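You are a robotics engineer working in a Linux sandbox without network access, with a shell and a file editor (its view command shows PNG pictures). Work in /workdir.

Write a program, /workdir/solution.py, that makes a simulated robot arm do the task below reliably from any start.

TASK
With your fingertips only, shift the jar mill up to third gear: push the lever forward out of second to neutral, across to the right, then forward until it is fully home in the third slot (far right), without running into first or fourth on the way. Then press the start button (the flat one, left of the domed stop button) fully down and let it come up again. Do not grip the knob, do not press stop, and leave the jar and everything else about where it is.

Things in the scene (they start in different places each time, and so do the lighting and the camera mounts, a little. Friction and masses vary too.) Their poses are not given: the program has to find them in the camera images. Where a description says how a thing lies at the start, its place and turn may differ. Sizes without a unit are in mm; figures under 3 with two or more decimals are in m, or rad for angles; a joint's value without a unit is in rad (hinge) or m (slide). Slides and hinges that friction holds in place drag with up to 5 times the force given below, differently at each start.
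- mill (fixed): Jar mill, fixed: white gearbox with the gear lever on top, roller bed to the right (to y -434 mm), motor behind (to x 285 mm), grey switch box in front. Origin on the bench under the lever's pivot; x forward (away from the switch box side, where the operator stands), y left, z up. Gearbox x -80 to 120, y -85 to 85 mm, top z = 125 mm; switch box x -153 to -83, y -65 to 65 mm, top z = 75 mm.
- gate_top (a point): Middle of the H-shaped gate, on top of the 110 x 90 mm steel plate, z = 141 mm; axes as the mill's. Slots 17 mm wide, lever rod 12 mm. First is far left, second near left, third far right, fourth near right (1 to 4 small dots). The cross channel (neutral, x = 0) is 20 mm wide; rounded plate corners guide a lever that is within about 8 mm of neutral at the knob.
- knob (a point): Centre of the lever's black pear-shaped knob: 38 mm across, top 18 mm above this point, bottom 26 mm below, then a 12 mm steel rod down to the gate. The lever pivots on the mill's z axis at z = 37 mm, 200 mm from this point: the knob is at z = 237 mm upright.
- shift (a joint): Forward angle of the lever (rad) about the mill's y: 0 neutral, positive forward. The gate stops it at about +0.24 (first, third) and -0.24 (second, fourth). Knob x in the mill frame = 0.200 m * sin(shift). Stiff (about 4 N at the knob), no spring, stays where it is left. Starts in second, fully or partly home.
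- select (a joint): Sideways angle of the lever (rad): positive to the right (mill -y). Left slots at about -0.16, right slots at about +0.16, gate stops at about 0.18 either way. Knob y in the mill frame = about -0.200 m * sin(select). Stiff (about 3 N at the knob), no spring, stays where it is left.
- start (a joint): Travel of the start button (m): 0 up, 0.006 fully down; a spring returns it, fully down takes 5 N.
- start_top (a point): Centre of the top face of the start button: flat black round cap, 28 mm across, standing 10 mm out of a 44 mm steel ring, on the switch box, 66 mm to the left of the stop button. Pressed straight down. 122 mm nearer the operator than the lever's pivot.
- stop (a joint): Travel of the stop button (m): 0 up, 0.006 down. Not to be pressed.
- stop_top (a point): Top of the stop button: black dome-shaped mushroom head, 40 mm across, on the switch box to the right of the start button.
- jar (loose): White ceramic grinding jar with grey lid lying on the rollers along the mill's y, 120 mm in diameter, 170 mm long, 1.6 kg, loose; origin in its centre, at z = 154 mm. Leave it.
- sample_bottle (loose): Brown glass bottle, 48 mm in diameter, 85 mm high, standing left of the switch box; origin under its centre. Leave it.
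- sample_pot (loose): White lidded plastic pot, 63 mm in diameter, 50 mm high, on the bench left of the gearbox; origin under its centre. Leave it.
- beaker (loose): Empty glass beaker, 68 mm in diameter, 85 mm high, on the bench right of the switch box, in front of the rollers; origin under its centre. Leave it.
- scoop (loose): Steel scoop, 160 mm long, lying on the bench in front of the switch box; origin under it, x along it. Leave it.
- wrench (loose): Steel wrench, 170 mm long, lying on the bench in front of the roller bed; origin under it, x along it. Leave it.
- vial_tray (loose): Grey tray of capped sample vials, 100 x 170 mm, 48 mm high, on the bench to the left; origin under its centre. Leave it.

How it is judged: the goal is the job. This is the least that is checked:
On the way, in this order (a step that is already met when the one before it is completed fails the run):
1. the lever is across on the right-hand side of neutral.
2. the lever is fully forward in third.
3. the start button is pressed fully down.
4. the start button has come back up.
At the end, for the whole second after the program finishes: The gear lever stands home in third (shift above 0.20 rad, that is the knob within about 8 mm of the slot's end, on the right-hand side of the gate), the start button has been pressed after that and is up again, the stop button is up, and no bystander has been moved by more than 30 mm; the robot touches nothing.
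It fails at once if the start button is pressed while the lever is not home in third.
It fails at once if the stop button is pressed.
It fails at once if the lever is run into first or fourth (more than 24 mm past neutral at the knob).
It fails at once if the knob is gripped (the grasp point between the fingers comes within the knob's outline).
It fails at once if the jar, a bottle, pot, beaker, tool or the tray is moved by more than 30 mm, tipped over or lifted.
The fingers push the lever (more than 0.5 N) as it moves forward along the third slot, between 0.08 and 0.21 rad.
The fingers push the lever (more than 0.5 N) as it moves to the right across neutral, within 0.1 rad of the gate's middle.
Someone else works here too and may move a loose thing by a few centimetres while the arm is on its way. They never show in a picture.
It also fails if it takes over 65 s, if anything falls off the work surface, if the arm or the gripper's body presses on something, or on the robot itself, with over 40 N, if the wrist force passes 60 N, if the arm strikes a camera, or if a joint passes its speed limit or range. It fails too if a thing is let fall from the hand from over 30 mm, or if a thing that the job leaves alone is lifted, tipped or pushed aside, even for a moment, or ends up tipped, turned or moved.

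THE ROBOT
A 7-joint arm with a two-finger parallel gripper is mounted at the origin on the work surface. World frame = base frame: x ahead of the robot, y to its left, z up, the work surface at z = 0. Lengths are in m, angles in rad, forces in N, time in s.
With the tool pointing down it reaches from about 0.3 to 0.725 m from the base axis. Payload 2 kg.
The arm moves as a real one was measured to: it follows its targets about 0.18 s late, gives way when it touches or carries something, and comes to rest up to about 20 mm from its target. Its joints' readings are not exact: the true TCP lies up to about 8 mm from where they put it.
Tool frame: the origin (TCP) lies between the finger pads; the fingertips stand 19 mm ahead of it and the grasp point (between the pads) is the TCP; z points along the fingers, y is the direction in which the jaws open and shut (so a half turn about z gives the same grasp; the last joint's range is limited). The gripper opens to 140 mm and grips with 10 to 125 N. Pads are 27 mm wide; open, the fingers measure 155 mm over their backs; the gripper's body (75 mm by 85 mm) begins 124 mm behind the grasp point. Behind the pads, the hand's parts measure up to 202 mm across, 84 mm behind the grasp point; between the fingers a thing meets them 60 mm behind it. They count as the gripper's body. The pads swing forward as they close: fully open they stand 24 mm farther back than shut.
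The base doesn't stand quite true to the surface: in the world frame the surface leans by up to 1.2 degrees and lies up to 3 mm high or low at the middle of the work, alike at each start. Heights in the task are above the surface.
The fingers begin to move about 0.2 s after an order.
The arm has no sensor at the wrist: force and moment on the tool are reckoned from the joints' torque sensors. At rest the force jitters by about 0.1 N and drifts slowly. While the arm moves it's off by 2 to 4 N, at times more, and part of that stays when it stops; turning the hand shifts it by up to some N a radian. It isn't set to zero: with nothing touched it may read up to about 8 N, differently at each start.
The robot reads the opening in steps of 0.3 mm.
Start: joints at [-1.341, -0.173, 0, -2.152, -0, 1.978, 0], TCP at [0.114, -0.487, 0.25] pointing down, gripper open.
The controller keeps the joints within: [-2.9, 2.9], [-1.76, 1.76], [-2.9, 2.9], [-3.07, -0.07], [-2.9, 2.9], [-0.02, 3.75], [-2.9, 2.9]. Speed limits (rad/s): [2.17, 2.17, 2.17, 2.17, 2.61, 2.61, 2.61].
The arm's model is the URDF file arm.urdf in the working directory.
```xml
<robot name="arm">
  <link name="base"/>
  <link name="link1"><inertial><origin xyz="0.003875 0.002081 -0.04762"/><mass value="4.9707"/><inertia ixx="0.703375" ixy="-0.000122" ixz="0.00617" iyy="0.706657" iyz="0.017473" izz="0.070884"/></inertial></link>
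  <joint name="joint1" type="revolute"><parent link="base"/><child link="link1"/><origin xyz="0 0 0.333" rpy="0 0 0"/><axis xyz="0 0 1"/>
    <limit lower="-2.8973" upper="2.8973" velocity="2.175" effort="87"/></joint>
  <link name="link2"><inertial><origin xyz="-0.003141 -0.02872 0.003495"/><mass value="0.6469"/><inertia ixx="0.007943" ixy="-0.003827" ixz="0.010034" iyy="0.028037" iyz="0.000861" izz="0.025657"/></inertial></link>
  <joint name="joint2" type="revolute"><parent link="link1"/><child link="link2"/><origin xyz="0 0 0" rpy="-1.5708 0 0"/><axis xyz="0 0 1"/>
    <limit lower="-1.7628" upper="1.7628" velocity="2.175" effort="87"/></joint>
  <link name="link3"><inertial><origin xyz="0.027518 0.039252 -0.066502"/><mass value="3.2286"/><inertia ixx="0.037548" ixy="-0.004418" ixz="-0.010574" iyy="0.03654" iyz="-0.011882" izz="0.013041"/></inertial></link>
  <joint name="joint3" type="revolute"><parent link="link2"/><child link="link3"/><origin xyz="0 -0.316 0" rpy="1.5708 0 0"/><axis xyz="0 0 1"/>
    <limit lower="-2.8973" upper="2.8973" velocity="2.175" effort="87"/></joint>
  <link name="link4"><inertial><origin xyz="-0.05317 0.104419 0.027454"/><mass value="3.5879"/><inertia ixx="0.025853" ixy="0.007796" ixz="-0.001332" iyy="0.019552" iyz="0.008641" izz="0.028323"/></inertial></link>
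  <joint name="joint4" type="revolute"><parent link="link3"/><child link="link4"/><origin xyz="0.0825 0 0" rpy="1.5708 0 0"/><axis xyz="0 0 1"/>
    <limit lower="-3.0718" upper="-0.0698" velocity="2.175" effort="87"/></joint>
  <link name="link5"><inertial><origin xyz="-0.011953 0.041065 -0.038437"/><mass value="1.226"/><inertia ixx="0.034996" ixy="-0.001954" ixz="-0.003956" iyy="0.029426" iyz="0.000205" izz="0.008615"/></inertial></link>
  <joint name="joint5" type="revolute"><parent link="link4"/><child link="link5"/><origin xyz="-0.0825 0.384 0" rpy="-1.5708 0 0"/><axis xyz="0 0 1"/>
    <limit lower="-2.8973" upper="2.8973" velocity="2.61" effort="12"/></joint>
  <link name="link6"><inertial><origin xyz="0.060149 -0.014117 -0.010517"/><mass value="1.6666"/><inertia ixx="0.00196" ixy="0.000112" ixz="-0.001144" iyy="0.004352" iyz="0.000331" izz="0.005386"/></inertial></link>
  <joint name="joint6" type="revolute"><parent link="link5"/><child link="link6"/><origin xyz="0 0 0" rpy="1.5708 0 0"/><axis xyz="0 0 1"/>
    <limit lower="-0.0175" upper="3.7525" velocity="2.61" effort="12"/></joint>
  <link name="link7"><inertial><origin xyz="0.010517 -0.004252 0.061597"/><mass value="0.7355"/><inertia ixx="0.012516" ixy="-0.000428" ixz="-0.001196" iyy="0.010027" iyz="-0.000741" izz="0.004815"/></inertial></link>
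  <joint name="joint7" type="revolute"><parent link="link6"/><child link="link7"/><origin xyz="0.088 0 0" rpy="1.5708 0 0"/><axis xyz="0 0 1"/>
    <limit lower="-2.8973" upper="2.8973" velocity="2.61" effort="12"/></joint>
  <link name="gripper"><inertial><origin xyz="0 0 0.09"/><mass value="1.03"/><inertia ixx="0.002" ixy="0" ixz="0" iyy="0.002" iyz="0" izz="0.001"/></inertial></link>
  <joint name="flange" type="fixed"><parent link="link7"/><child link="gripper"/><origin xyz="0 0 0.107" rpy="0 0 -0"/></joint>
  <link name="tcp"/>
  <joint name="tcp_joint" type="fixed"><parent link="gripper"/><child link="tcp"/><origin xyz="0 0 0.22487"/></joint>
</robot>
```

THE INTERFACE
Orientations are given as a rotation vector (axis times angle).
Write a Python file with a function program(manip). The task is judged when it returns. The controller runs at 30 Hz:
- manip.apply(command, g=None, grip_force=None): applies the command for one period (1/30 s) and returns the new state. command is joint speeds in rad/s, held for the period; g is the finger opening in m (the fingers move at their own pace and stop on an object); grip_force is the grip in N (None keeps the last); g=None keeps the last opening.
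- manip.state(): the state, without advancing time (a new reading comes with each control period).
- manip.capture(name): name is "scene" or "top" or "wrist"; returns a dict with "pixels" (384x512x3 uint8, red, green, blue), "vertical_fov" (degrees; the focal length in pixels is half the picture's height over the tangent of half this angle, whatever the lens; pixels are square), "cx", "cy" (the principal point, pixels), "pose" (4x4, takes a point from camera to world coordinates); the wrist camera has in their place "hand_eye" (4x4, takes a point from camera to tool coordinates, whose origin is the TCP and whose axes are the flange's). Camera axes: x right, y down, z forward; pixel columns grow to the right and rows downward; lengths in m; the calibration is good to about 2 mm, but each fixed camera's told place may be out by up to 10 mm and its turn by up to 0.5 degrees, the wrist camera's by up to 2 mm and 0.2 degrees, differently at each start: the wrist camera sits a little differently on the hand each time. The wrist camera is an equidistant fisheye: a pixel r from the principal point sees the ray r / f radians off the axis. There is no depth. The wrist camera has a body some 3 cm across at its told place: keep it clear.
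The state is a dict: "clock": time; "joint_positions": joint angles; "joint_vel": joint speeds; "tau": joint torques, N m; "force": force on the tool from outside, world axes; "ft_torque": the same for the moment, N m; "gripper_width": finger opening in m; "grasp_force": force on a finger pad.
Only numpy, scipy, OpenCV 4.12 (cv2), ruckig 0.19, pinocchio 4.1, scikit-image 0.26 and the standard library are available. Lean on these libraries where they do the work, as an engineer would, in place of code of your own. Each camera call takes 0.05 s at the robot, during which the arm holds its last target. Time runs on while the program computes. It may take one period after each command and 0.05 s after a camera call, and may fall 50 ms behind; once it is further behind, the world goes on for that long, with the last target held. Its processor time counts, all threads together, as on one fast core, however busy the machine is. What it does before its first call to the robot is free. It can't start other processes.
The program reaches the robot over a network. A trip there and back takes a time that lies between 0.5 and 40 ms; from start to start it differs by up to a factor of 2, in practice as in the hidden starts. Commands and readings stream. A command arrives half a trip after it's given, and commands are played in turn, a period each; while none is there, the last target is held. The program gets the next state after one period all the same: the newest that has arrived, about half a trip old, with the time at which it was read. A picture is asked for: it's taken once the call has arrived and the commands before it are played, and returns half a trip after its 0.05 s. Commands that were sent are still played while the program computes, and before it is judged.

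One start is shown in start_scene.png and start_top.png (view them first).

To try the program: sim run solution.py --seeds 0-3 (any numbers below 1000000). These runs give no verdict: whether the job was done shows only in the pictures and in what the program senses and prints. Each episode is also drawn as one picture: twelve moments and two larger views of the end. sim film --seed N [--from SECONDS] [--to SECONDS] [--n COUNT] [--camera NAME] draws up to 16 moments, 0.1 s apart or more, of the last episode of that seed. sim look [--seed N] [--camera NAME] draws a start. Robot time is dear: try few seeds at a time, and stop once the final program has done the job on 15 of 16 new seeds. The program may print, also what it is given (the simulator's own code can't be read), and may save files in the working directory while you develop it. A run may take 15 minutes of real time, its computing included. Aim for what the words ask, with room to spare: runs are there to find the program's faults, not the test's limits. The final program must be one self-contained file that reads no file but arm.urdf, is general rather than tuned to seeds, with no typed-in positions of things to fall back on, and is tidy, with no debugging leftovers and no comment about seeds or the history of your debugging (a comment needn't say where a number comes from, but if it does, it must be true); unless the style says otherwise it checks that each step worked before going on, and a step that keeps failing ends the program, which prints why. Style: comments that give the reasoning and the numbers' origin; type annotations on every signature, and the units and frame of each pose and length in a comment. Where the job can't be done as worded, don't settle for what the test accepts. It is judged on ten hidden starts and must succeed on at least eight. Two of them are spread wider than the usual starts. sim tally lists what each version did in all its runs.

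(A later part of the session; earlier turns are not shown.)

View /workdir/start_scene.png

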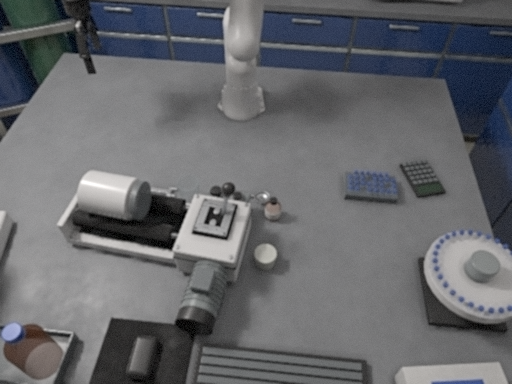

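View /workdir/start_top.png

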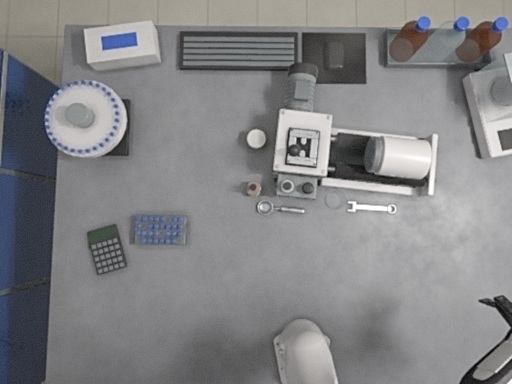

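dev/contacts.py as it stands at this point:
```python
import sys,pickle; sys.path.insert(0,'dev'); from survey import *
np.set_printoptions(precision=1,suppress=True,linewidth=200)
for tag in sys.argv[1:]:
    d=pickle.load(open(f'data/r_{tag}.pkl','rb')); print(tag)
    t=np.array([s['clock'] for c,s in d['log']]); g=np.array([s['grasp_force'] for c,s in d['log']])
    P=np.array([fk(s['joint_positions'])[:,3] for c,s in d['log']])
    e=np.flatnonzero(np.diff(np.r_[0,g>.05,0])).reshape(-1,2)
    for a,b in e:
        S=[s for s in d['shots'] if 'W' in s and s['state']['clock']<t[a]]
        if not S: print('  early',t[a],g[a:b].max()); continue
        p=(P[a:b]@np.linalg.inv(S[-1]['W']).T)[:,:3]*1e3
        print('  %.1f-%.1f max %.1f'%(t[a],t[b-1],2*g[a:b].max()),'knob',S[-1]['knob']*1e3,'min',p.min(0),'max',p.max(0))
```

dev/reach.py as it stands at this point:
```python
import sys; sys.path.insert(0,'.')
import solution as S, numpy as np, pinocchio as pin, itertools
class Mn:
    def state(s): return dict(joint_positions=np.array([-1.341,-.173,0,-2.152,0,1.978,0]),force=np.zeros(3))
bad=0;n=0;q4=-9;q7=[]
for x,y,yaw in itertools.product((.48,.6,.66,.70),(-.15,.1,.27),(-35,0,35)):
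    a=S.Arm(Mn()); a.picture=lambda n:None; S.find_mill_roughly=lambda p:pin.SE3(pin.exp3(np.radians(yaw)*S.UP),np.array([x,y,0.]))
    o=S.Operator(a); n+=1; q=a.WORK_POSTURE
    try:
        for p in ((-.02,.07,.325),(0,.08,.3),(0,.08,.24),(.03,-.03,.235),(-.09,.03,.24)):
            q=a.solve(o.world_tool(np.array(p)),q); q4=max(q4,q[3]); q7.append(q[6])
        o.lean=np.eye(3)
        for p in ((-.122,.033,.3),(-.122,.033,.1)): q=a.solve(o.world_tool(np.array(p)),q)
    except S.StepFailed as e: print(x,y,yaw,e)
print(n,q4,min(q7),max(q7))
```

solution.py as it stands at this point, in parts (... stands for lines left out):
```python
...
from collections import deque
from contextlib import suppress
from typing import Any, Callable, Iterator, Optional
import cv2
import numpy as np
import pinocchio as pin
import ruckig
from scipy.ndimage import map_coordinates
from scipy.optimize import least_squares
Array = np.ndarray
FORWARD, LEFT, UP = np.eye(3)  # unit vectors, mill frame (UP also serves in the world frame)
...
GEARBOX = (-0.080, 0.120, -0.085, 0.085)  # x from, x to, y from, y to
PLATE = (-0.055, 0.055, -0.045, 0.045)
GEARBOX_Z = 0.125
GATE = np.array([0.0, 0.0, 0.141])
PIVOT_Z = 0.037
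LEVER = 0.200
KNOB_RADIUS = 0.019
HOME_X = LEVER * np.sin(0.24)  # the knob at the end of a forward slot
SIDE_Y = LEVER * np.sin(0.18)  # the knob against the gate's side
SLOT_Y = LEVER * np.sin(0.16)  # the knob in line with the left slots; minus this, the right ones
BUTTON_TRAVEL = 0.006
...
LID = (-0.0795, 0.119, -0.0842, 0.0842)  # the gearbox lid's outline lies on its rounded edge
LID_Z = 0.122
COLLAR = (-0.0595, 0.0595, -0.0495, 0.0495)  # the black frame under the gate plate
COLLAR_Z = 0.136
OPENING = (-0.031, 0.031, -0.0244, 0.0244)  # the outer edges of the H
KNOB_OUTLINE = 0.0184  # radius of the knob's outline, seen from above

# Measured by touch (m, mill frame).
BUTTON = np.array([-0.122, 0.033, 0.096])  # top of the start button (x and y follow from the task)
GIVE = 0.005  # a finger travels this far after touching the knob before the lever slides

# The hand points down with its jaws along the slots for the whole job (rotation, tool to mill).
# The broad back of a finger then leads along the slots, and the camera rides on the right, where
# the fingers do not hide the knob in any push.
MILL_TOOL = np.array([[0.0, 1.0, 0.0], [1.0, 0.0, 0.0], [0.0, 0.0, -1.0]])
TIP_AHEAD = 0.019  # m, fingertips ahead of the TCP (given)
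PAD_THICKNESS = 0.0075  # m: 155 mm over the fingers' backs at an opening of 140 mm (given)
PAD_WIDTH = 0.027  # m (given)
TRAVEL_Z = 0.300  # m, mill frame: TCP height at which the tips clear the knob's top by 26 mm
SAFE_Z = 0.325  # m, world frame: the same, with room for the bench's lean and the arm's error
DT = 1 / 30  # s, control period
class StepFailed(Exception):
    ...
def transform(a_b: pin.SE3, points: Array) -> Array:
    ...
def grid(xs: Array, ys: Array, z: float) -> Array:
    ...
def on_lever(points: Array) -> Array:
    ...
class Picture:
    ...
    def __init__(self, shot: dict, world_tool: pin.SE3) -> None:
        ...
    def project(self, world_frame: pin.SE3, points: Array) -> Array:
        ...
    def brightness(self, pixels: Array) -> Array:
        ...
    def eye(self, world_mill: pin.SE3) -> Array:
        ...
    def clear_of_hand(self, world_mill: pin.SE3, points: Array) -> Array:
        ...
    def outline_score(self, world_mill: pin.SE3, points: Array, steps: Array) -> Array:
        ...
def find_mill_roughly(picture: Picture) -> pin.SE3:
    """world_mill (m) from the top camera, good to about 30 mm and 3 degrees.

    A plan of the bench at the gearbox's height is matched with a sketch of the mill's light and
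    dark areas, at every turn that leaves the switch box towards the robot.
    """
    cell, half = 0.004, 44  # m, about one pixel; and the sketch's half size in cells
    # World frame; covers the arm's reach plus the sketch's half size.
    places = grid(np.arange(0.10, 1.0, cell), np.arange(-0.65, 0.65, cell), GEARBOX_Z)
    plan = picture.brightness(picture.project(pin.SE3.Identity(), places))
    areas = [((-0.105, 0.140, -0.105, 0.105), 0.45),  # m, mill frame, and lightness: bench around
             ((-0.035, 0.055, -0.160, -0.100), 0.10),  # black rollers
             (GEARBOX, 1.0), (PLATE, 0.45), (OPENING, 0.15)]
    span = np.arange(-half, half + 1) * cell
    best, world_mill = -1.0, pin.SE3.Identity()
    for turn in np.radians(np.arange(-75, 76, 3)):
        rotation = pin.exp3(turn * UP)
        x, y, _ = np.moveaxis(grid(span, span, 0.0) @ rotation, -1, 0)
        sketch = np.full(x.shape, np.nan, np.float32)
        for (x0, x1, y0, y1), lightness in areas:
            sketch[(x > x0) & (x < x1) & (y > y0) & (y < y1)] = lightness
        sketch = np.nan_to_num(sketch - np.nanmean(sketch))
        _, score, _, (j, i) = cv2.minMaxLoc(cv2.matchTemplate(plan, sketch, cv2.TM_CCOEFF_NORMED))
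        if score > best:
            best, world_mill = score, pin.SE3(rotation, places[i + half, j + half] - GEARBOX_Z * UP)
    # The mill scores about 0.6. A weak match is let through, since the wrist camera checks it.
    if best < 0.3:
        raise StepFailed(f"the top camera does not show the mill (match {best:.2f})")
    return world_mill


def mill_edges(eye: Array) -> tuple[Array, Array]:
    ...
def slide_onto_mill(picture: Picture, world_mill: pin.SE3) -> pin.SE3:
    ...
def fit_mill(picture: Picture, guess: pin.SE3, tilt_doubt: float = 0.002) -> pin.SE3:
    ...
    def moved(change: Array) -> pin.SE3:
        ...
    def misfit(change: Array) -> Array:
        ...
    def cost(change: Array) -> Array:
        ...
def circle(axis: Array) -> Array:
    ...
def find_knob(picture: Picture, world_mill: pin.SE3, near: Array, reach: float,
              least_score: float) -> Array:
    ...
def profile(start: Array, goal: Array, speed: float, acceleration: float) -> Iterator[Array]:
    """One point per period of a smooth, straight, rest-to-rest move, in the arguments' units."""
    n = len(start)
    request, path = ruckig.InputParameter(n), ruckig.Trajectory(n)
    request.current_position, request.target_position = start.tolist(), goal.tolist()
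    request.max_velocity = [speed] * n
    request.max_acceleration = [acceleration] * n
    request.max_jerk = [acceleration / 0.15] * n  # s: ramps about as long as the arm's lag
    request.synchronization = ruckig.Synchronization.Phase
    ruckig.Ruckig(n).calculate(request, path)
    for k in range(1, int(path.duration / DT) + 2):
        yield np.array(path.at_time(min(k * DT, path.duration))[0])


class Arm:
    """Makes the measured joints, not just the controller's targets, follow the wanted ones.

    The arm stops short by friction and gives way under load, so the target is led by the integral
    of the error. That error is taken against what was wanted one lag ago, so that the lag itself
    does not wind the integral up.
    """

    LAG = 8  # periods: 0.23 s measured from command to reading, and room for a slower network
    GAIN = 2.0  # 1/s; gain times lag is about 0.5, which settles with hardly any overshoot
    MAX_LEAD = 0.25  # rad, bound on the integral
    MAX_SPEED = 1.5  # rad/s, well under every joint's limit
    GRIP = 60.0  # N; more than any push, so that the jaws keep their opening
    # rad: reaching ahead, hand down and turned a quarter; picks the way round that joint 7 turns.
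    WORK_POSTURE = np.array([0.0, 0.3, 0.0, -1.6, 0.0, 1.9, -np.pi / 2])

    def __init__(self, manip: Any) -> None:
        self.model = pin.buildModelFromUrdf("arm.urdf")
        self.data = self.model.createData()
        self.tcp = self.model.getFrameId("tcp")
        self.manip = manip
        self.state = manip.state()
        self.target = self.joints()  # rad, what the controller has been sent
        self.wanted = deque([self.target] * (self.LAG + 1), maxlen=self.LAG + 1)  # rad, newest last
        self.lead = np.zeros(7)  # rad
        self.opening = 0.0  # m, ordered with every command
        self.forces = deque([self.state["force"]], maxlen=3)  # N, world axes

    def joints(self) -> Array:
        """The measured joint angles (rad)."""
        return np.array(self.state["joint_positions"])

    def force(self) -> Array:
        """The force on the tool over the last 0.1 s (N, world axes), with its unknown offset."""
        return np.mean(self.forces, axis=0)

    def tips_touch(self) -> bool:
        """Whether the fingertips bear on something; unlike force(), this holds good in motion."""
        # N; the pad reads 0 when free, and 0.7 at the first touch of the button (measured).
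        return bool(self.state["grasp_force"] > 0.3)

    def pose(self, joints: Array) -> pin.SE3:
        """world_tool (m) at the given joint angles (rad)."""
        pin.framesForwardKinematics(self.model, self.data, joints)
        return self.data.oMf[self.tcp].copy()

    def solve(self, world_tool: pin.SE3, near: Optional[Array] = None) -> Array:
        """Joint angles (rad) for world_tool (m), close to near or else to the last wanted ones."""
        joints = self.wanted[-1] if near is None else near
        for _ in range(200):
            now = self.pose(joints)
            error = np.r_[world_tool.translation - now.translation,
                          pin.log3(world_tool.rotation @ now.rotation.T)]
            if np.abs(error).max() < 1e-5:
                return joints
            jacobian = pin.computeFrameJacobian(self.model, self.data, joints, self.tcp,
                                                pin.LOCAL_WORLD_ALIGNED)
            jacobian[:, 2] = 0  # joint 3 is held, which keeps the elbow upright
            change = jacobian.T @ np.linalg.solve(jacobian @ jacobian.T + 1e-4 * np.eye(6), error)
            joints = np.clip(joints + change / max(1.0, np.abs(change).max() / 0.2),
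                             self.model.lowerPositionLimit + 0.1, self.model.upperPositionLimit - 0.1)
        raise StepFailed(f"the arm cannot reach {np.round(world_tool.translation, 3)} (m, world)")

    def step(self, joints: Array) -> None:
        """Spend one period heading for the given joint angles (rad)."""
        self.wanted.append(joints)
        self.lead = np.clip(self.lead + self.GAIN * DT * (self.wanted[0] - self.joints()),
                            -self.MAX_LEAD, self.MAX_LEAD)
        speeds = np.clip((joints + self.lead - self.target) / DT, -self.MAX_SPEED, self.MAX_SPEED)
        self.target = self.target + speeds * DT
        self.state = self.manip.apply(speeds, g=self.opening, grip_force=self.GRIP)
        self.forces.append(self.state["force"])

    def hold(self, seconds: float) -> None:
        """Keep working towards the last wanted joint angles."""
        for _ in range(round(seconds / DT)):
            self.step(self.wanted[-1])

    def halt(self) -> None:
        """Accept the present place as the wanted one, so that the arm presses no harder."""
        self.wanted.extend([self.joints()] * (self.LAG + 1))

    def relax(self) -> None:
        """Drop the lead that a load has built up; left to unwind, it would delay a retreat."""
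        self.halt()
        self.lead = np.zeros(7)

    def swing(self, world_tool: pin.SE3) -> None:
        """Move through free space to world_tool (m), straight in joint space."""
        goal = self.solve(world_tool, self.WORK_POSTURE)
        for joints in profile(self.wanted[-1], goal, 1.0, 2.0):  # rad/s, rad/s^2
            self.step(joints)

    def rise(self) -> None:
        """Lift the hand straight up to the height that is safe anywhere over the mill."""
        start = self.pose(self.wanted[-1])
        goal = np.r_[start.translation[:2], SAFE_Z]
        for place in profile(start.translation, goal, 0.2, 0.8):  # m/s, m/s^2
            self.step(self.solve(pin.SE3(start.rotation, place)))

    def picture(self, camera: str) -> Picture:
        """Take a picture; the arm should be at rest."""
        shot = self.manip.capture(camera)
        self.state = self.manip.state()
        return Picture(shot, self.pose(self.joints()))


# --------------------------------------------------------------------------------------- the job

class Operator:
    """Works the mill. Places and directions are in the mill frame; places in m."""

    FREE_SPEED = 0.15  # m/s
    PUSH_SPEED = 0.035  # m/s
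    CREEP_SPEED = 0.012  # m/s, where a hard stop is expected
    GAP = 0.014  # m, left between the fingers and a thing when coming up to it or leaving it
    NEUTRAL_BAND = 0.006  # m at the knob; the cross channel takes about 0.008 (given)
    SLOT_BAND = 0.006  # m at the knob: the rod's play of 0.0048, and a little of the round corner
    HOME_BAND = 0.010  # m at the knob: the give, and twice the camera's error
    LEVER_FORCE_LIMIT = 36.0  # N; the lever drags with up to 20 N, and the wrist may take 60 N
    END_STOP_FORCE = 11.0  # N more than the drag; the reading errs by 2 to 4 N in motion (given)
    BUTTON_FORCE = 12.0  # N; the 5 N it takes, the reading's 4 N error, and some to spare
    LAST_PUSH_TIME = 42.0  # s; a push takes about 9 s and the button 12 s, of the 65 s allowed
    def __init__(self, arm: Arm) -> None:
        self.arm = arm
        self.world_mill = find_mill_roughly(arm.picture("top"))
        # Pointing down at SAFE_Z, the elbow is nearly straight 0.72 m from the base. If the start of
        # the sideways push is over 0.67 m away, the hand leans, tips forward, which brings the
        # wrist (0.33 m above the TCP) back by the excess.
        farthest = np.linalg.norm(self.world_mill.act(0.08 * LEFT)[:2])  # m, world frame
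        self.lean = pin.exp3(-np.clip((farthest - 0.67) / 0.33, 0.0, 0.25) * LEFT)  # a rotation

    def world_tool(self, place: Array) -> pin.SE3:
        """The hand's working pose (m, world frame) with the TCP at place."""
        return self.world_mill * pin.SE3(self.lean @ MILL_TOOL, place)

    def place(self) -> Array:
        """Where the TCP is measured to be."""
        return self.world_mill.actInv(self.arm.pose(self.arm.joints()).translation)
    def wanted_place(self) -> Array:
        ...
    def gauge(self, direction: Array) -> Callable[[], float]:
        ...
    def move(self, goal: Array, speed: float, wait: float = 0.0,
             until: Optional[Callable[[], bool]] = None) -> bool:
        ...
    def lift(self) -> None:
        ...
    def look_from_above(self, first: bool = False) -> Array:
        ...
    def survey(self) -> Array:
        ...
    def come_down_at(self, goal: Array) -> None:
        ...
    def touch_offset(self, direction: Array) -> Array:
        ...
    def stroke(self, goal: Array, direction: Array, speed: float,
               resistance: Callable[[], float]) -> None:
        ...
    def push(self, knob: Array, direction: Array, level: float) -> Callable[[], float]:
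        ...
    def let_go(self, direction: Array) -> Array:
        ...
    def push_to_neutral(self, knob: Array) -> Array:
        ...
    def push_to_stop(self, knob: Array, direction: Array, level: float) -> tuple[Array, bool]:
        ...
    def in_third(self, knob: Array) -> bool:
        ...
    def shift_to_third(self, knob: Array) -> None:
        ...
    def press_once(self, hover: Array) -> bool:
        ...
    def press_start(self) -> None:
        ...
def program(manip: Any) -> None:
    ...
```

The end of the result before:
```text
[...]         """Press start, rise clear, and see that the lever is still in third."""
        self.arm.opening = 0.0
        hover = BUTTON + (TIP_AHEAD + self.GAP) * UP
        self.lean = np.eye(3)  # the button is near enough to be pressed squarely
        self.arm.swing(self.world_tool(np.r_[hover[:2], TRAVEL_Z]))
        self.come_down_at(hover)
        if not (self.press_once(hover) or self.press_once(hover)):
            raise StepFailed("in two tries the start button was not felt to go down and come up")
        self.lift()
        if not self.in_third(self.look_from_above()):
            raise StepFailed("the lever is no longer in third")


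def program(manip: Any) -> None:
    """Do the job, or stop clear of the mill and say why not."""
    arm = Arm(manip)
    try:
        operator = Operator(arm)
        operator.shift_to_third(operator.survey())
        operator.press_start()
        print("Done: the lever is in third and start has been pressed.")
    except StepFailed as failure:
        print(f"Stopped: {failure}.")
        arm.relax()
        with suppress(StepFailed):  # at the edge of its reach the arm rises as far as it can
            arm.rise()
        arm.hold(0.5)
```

```bash
cd /workdir; python3 - <<'E'
s=open('solution.py').read()
def rep(a,b):
    global s
    assert s.count(a)==1,(a,s.count(a)); s=s.replace(a,b)
i=s.index("        # wrist (0.33 m above"); j=s.index("\n    def world_tool")
s=s[:i]+'''        # wrist (0.33 m above the TCP) back by the excess. Up to 0.38 rad, the tips still pass
        # 7 mm clear of the knob on their way down.
        farthest = self.world_mill.act(0.08 * LEFT)  # m, world frame, on the bench
        distance = np.linalg.norm(farthest)
        relief = 0.33 * (self.world_mill.rotation @ FORWARD) @ farthest / distance  # m per rad
        self.lean = pin.exp3(-np.clip((distance - 0.67) / relief, 0.0, 0.38) * LEFT)  # a rotation
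'''+s[j:]
rep("# the fingers do not hide the knob in any push.","# the hand hides at most half of the knob in any push.")
rep("at every turn that leaves the switch box towards the robot.","at turns of up to 75 degrees either way from facing the robot.")
rep("# m at the knob: the give, and twice the camera's error","# m at the knob: it rests up to GIVE short, and sight may err by 0.003")
open('solution.py','w').write(s)
E
sed -i 's/(-.15,.1,.27),(-35,0,35)/(-.15,.1,.27,.36),(-28,0,28)/' dev/reach.py; python3 dev/reach.py
sed 's/(distance - 0.67) \/ relief, 0.0/1.0, 0.0/' solution.py | cat - dev/tail.py > dev/lean.py; sim run dev/lean.py --seeds 8; python3 dev/contacts.py 0.41152;  python3 dev/margins.py plain 0.41152
```

```text
0.66 0.36 -28 the arm cannot reach [0.675 0.431 0.325] (m, world)
0.7 0.36 -28 the arm cannot reach [0.715 0.431 0.325] (m, world)
48 -0.7946823299859499 -2.464692704355279 -0.08832532217632237
seed 8: ran (41.82 s, 0.6 s of it while the program computed)
  peaks (forces smoothed over 0.04 s; joint_speed as a share of its limit): {'wrist_N': 19.01, 'joint_speed': 0.46}
  printed:
      t4.2 gate [643.1 287.3 140.6] [-1.1  0.  10.5] knob [-20.7  32.7] sc 0.95 tcp-knob [-4.1 18.2 93.4]
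      drag 7.4 pad 4.5
      t8.8 gate [642.  286.  141.3] [-1.1 -0.  10.5] knob [-4.4 31.5] sc 0.64 tcp-knob [-30.8   1.5  -6. ]
      end [-31.8  32.5 228.2] pad 4.2 w 13.8 lead 0.04
      t11.7 gate [643.3 285.6 140.9] [-1.1 -0.  10.4] knob [-0.9 31.8] sc 0.79 tcp-knob [-54.7   1.   66.4]
    Pushed to neutral: shift -0.005 rad, select -0.159 rad.
      drag 4.0 pad 4.8
      end [ -2.9  -5.6 240. ] pad 16.1 w -0.0 lead 0.04
      t21.4 gate [643.1 284.1 140.5] [-1.1 -0.1 10.4] knob [ -0.3 -30.9] sc 0.90 tcp-knob [ 0.9 44.5 64.2]
    Pushed across: shift -0.002 rad, select +0.155 rad.
      drag 5.2 pad 4.5
      end [ 11.8 -32.6 223.4] pad 15.0 w 13.8 lead 0.06
      t29.8 gate [642.8 284.1 140. ] [-1.1 -0.1 10.5] knob [ 42.6 -31.2] sc 0.75 tcp-knob [-53.8  -2.6  70.7]
    Pushed into third: shift +0.214 rad, select +0.157 rad.
    Pressed start: 6.0 mm down, 6.5 mm back up.
      t40.4 gate [644.2 284.8 140.6] [-1.1 -0.1 10.2] knob [ 42.  -32.4] sc 0.87 tcp-knob [-167.5   66.1   68.7]
    Done: the lever is in third and start has been pressed.
    0.41152
seed 8 drawn, picture: /workdir/pics/film_21_8.png
1 run
0.41152
  7.6-9.8 max 4.8 knob [-20.7  32.7 233.2] min [-56.5  31.1 225.3] max [-32.7  33.1 229.4]
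  15.0-19.5 max 16.5 knob [ -0.9  31.8 234.5] min [ -3.9  -5.9 239.4] max [ -2.3  64.  245.3]
  24.8-27.8 max 16.0 knob [ -0.3 -30.9 234.6] min [-36.5 -31.6 220.2] max [ 10.3 -30.4 227.5]
  35.0-37.7 max 12.5 knob [ 42.6 -31.2 229.9] min [-122.6   34.2  109.7] max [-122.1   34.4  116. ]
plain top0.60 m130/154 k0.92|0.42 e0.0 m116/131 m107/130 m120/147 k0.75|0.38 e0.0 m134/156 m115/133 k0.86|0.48 e0.0 m37/46 m57/61 k0.84|0.48 e0.0 m77/79 BTN[-121.5   31.8   96.4] m135/156 k0.93|0.32 e0.3
```

```bash
cd /workdir; sim run solution.py --seeds 100-107 | grep -v drawn | sed 's/(forces smoothed.*limit)//'
```

```text
seed 100: ran (41.78 s, 0.54 s of it while the program computed)
  peaks : {'wrist_N': 18.22, 'joint_speed': 0.46}
  printed:
    Pushed to neutral: shift +0.004 rad, select -0.159 rad.
    Pushed across: shift +0.006 rad, select +0.154 rad.
    Pushed into third: shift +0.218 rad, select +0.152 rad.
    Pressed start: 6.1 mm down, 6.5 mm back up.
    Done: the lever is in third and start has been pressed.
seed 101: ran (42.0 s, 0.51 s of it while the program computed)
  peaks : {'wrist_N': 19.09, 'joint_speed': 0.42}
  printed:
    Pushed to neutral: shift -0.002 rad, select -0.150 rad.
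    Pushed across: shift +0.001 rad, select +0.160 rad.
    Pushed into third: shift +0.213 rad, select +0.158 rad.
    Pressed start: 5.9 mm down, 6.6 mm back up.
    Done: the lever is in third and start has been pressed.
seed 102: ran (40.96 s, 0.49 s of it while the program computed)
  peaks : {'wrist_N': 17.75, 'joint_speed': 0.46}
  printed:
    Pushed to neutral: shift +0.001 rad, select -0.158 rad.
    Pushed across: shift +0.004 rad, select +0.158 rad.
    Pushed into third: shift +0.224 rad, select +0.158 rad.
    Pressed start: 6.2 mm down, 6.6 mm back up.
    Done: the lever is in third and start has been pressed.
seed 103: ran (41.88 s, 0.56 s of it while the program computed)
  peaks : {'wrist_N': 18.94, 'joint_speed': 0.41}
  printed:
    Pushed to neutral: shift +0.004 rad, select -0.175 rad.
    Pushed across: shift +0.004 rad, select +0.152 rad.
    Pushed into third: shift +0.213 rad, select +0.152 rad.
    Pressed start: 6.1 mm down, 6.5 mm back up.
    Done: the lever is in third and start has been pressed.
seed 104: ran (41.41 s, 0.51 s of it while the program computed)
  peaks : {'wrist_N': 19.71, 'joint_speed': 0.46}
  printed:
    Pushed to neutral: shift -0.005 rad, select -0.155 rad.
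    Pushed across: shift -0.003 rad, select +0.157 rad.
    Pushed into third: shift +0.211 rad, select +0.157 rad.
    Pressed start: 6.0 mm down, 6.6 mm back up.
    Done: the lever is in third and start has been pressed.
seed 105: ran (42.22 s, 0.5 s of it while the program computed)
  peaks : {'wrist_N': 17.67, 'joint_speed': 0.46}
  printed:
    Pushed to neutral: shift -0.011 rad, select -0.169 rad.
    Pushed across: shift -0.005 rad, select +0.158 rad.
    Pushed into third: shift +0.216 rad, select +0.154 rad.
    Pressed start: 6.1 mm down, 6.5 mm back up.
    Done: the lever is in third and start has been pressed.
seed 106: ran (41.03 s, 0.51 s of it while the program computed)
  peaks : {'wrist_N': 17.89, 'joint_speed': 0.46}
  printed:
    Pushed to neutral: shift -0.002 rad, select -0.169 rad.
    Pushed across: shift +0.001 rad, select +0.155 rad.
    Pushed into third: shift +0.219 rad, select +0.154 rad.
    Pressed start: 5.9 mm down, 6.2 mm back up.
    Done: the lever is in third and start has been pressed.
seed 107: ran (41.43 s, 0.51 s of it while the program computed)
  peaks : {'wrist_N': 17.86, 'joint_speed': 0.44}
  printed:
    Pushed to neutral: shift -0.002 rad, select -0.172 rad.
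    Pushed across: shift -0.000 rad, select +0.158 rad.
    Pushed into third: shift +0.216 rad, select +0.157 rad.
    Pressed start: 5.8 mm down, 6.3 mm back up.
    Done: the lever is in third and start has been pressed.
8 run
```

```bash
cd /workdir; sim run solution.py --seeds 108-115 | grep -v drawn | sed 's/(forces smoothed.*limit)//'; sim tally; python3 - <<'E'
import glob,cv2,numpy as np
ims=[];sc=[]
for s in range(100,116):
    im=cv2.imread(glob.glob(f'pics/film_*_{s}.png')[0]); ims.append(cv2.resize(im[675:995,0:480],(384,256)))
    sc.append(np.hstack([im[70:200,30:270],im[520:650,930:1170]]))
cv2.imwrite('pics/ends.png',np.vstack([np.hstack(ims[i:i+4]) for i in range(0,16,4)]))
cv2.imwrite('pics/ba.png',np.vstack([np.hstack(sc[i:i+2]) for i in range(0,16,2)]))
E
```

View /workdir/pics/ends.png

View /workdir/pics/ba.png

```text
seed 108: ran (42.35 s, 0.47 s of it while the program computed)
  peaks : {'wrist_N': 18.86, 'joint_speed': 0.46}
  printed:
    Pushed to neutral: shift -0.002 rad, select -0.169 rad.
    Pushed across: shift +0.003 rad, select +0.163 rad.
    Pushed into third: shift +0.221 rad, select +0.163 rad.
    Pressed start: 6.2 mm down, 6.6 mm back up.
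    Done: the lever is in third and start has been pressed.
seed 109: ran (42.18 s, 0.49 s of it while the program computed)
  peaks : {'wrist_N': 16.89, 'joint_speed': 0.46}
  printed:
    Pushed to neutral: shift +0.001 rad, select -0.170 rad.
    Pushed across: shift +0.004 rad, select +0.172 rad.
    Pushed into third: shift +0.214 rad, select +0.161 rad.
    Pressed start: 6.0 mm down, 6.5 mm back up.
    Done: the lever is in third and start has been pressed.
seed 110: ran (42.53 s, 0.45 s of it while the program computed)
  peaks : {'wrist_N': 18.6, 'joint_speed': 0.46}
  printed:
    Pushed to neutral: shift -0.005 rad, select -0.152 rad.
    Pushed across: shift -0.000 rad, select +0.160 rad.
    Pushed into third: shift +0.221 rad, select +0.155 rad.
    Pressed start: 6.2 mm down, 6.4 mm back up.
    Done: the lever is in third and start has been pressed.
seed 111: ran (41.56 s, 0.47 s of it while the program computed)
  peaks : {'wrist_N': 18.38, 'joint_speed': 0.41}
  printed:
    Pushed to neutral: shift +0.003 rad, select -0.167 rad.
    Pushed across: shift +0.004 rad, select +0.161 rad.
    Pushed into third: shift +0.222 rad, select +0.158 rad.
    Pressed start: 6.1 mm down, 6.6 mm back up.
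    Done: the lever is in third and start has been pressed.
seed 112: ran (42.27 s, 0.47 s of it while the program computed)
  peaks : {'wrist_N': 17.25, 'joint_speed': 0.46}
  printed:
    Pushed to neutral: shift -0.000 rad, select -0.152 rad.
    Pushed across: shift +0.001 rad, select +0.158 rad.
    Pushed into third: shift +0.214 rad, select +0.154 rad.
    Pressed start: 6.1 mm down, 6.6 mm back up.
    Done: the lever is in third and start has been pressed.
seed 113: ran (40.89 s, 0.52 s of it while the program computed)
  peaks : {'wrist_N': 17.75, 'joint_speed': 0.46}
  printed:
    Pushed to neutral: shift -0.005 rad, select -0.149 rad.
    Pushed across: shift -0.005 rad, select +0.172 rad.
    Pushed into third: shift +0.222 rad, select +0.164 rad.
    Pressed start: 5.9 mm down, 6.6 mm back up.
    Done: the lever is in third and start has been pressed.
seed 114: ran (41.5 s, 0.53 s of it while the program computed)
  peaks : {'wrist_N': 17.01, 'joint_speed': 0.42}
  printed:
    Pushed to neutral: shift +0.001 rad, select -0.163 rad.
    Pushed across: shift +0.004 rad, select +0.152 rad.
    Pushed into third: shift +0.222 rad, select +0.157 rad.
    Pressed start: 6.0 mm down, 6.5 mm back up.
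    Done: the lever is in third and start has been pressed.
seed 115: ran (41.81 s, 0.51 s of it while the program computed)
  peaks : {'wrist_N': 17.22, 'joint_speed': 0.43}
  printed:
    Pushed to neutral: shift -0.005 rad, select -0.152 rad.
    Pushed across: shift -0.002 rad, select +0.163 rad.
    Pushed into third: shift +0.213 rad, select +0.161 rad.
    Pressed start: 5.9 mm down, 6.3 mm back up.
    Done: the lever is in third and start has been pressed.
8 run
version 1, dev/grab.py: 6 runs, on seeds 0-5; peak wrist force 0 N, highest fall 0 mm, largest shift of a thing to be left alone 0 mm
version 2, dev/survey.py: 2 runs, on seeds 0-1; peak wrist force 1 N, highest fall 0 mm, largest shift of a thing to be left alone 0 mm
version 3, dev/logged.py: 2 runs, on seeds 0-1; peak wrist force 10 N, highest fall 0 mm, largest shift of a thing to be left alone 0 mm
version 4, dev/logged.py: 1 runs, on seeds 3; peak wrist force 8 N, highest fall 0 mm, largest shift of a thing to be left alone 0 mm
version 5, dev/logged.py: 1 runs, on seeds 3; peak wrist force 28 N, highest fall 0 mm, largest shift of a thing to be left alone 0 mm
version 6, dev/logged.py: 2 runs, on seeds 1-2; peak wrist force 20 N, highest fall 0 mm, largest shift of a thing to be left alone 0 mm
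version 7, dev/lean.py: 1 runs, on seeds 0; peak wrist force 19 N, highest fall 0 mm, largest shift of a thing to be left alone 0 mm
version 8, dev/logged.py: 4 runs, on seeds 4-7; peak wrist force 19 N, highest fall 0 mm, largest shift of a thing to be left alone 0 mm
version 9, dev/inj.py: 1 runs, on seeds 8; peak wrist force 17 N, highest fall 0 mm, largest shift of a thing to be left alone 0 mm
version 10, dev/lean.py: 1 runs, on seeds 8; peak wrist force 19 N, highest fall 0 mm, largest shift of a thing to be left alone 0 mm
version 11, solution.py as it stands: 16 runs, on seeds 100-115; peak wrist force 20 N, highest fall 0 mm, largest shift of a thing to be left alone 0 mm
```

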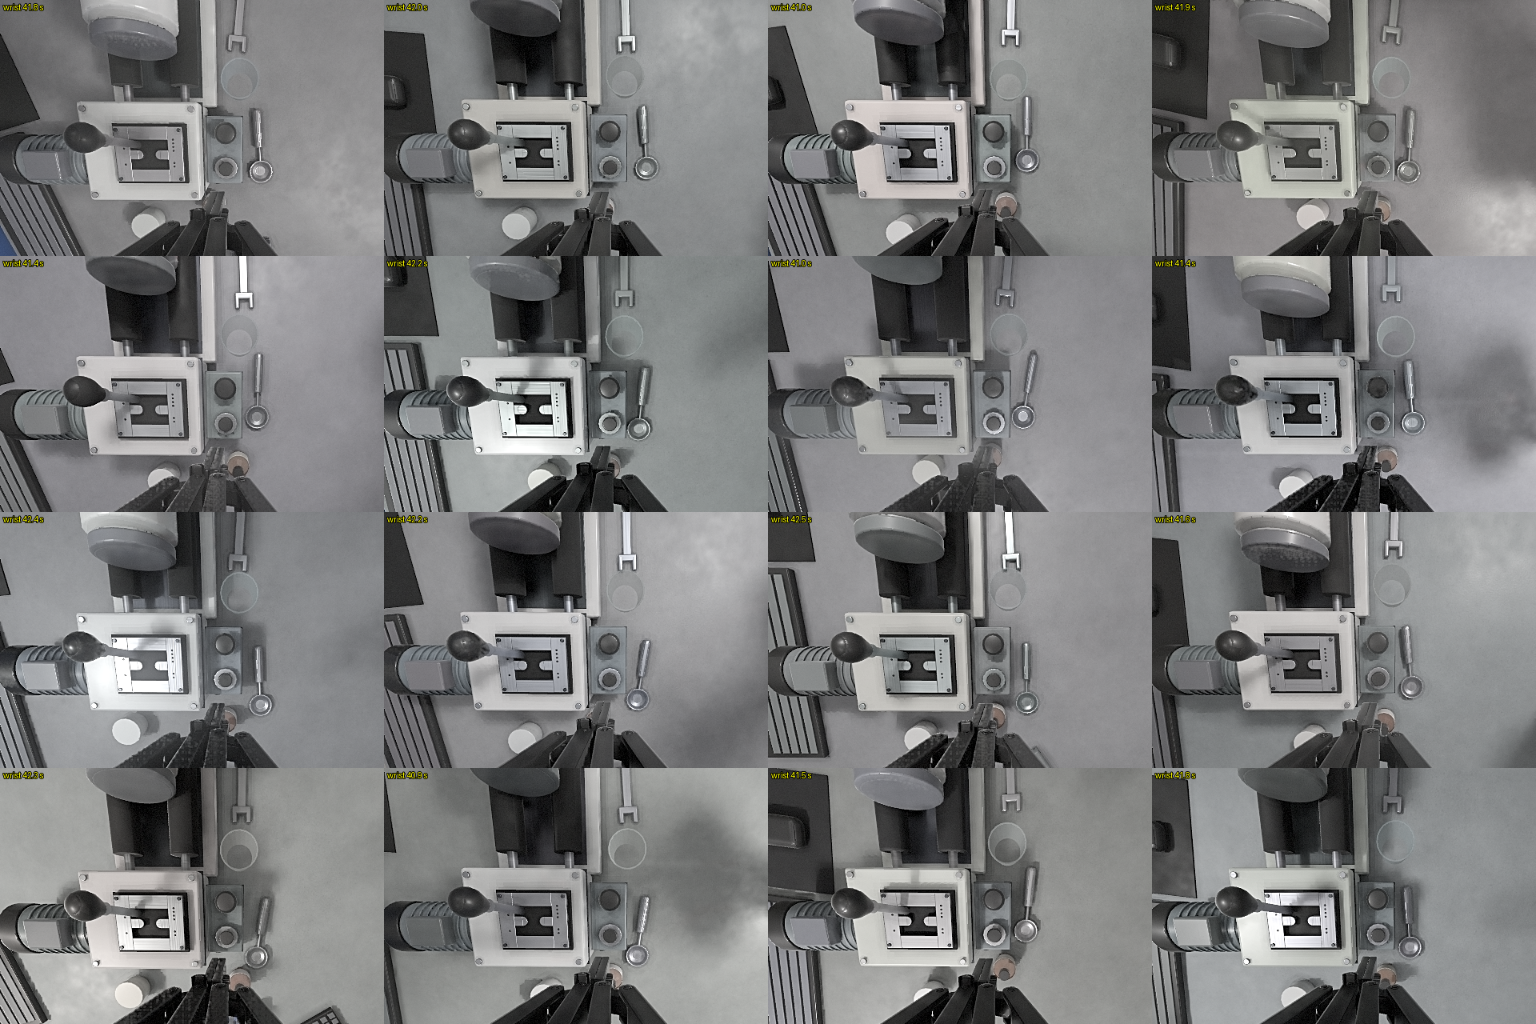

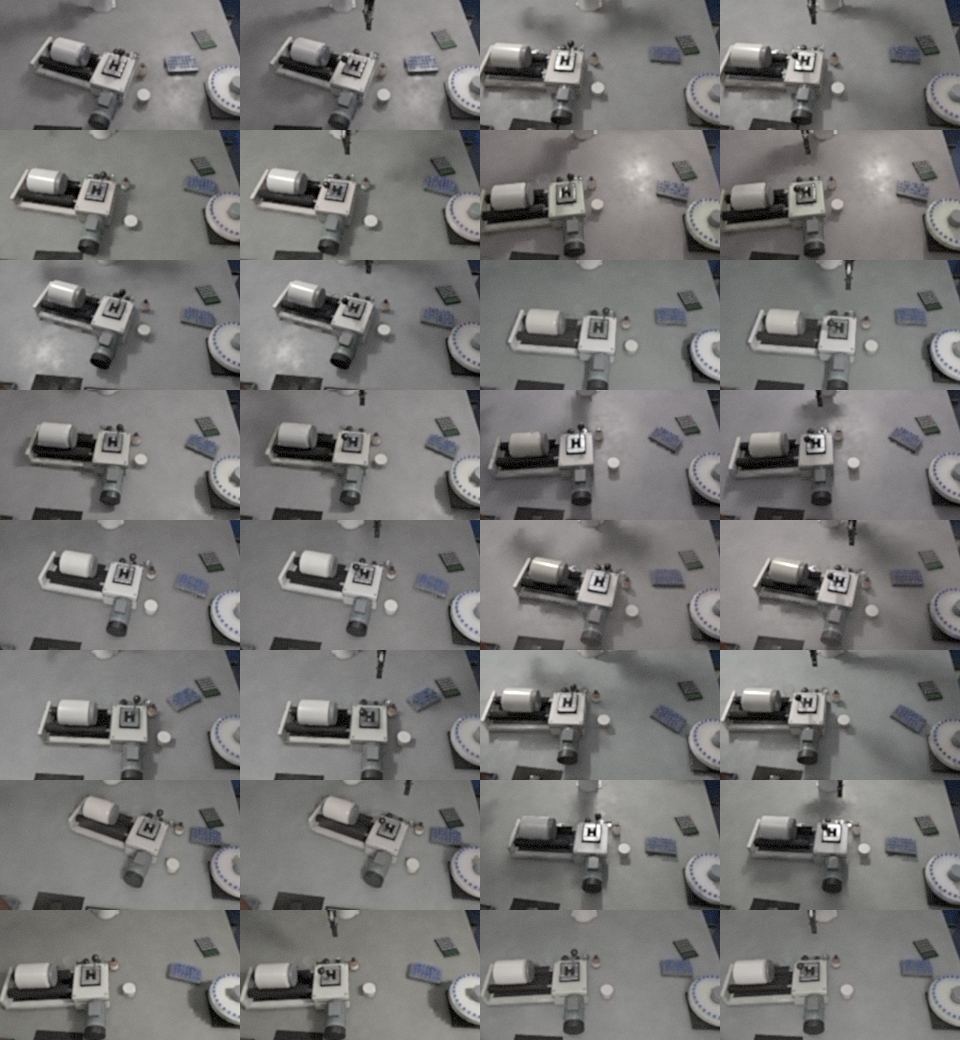

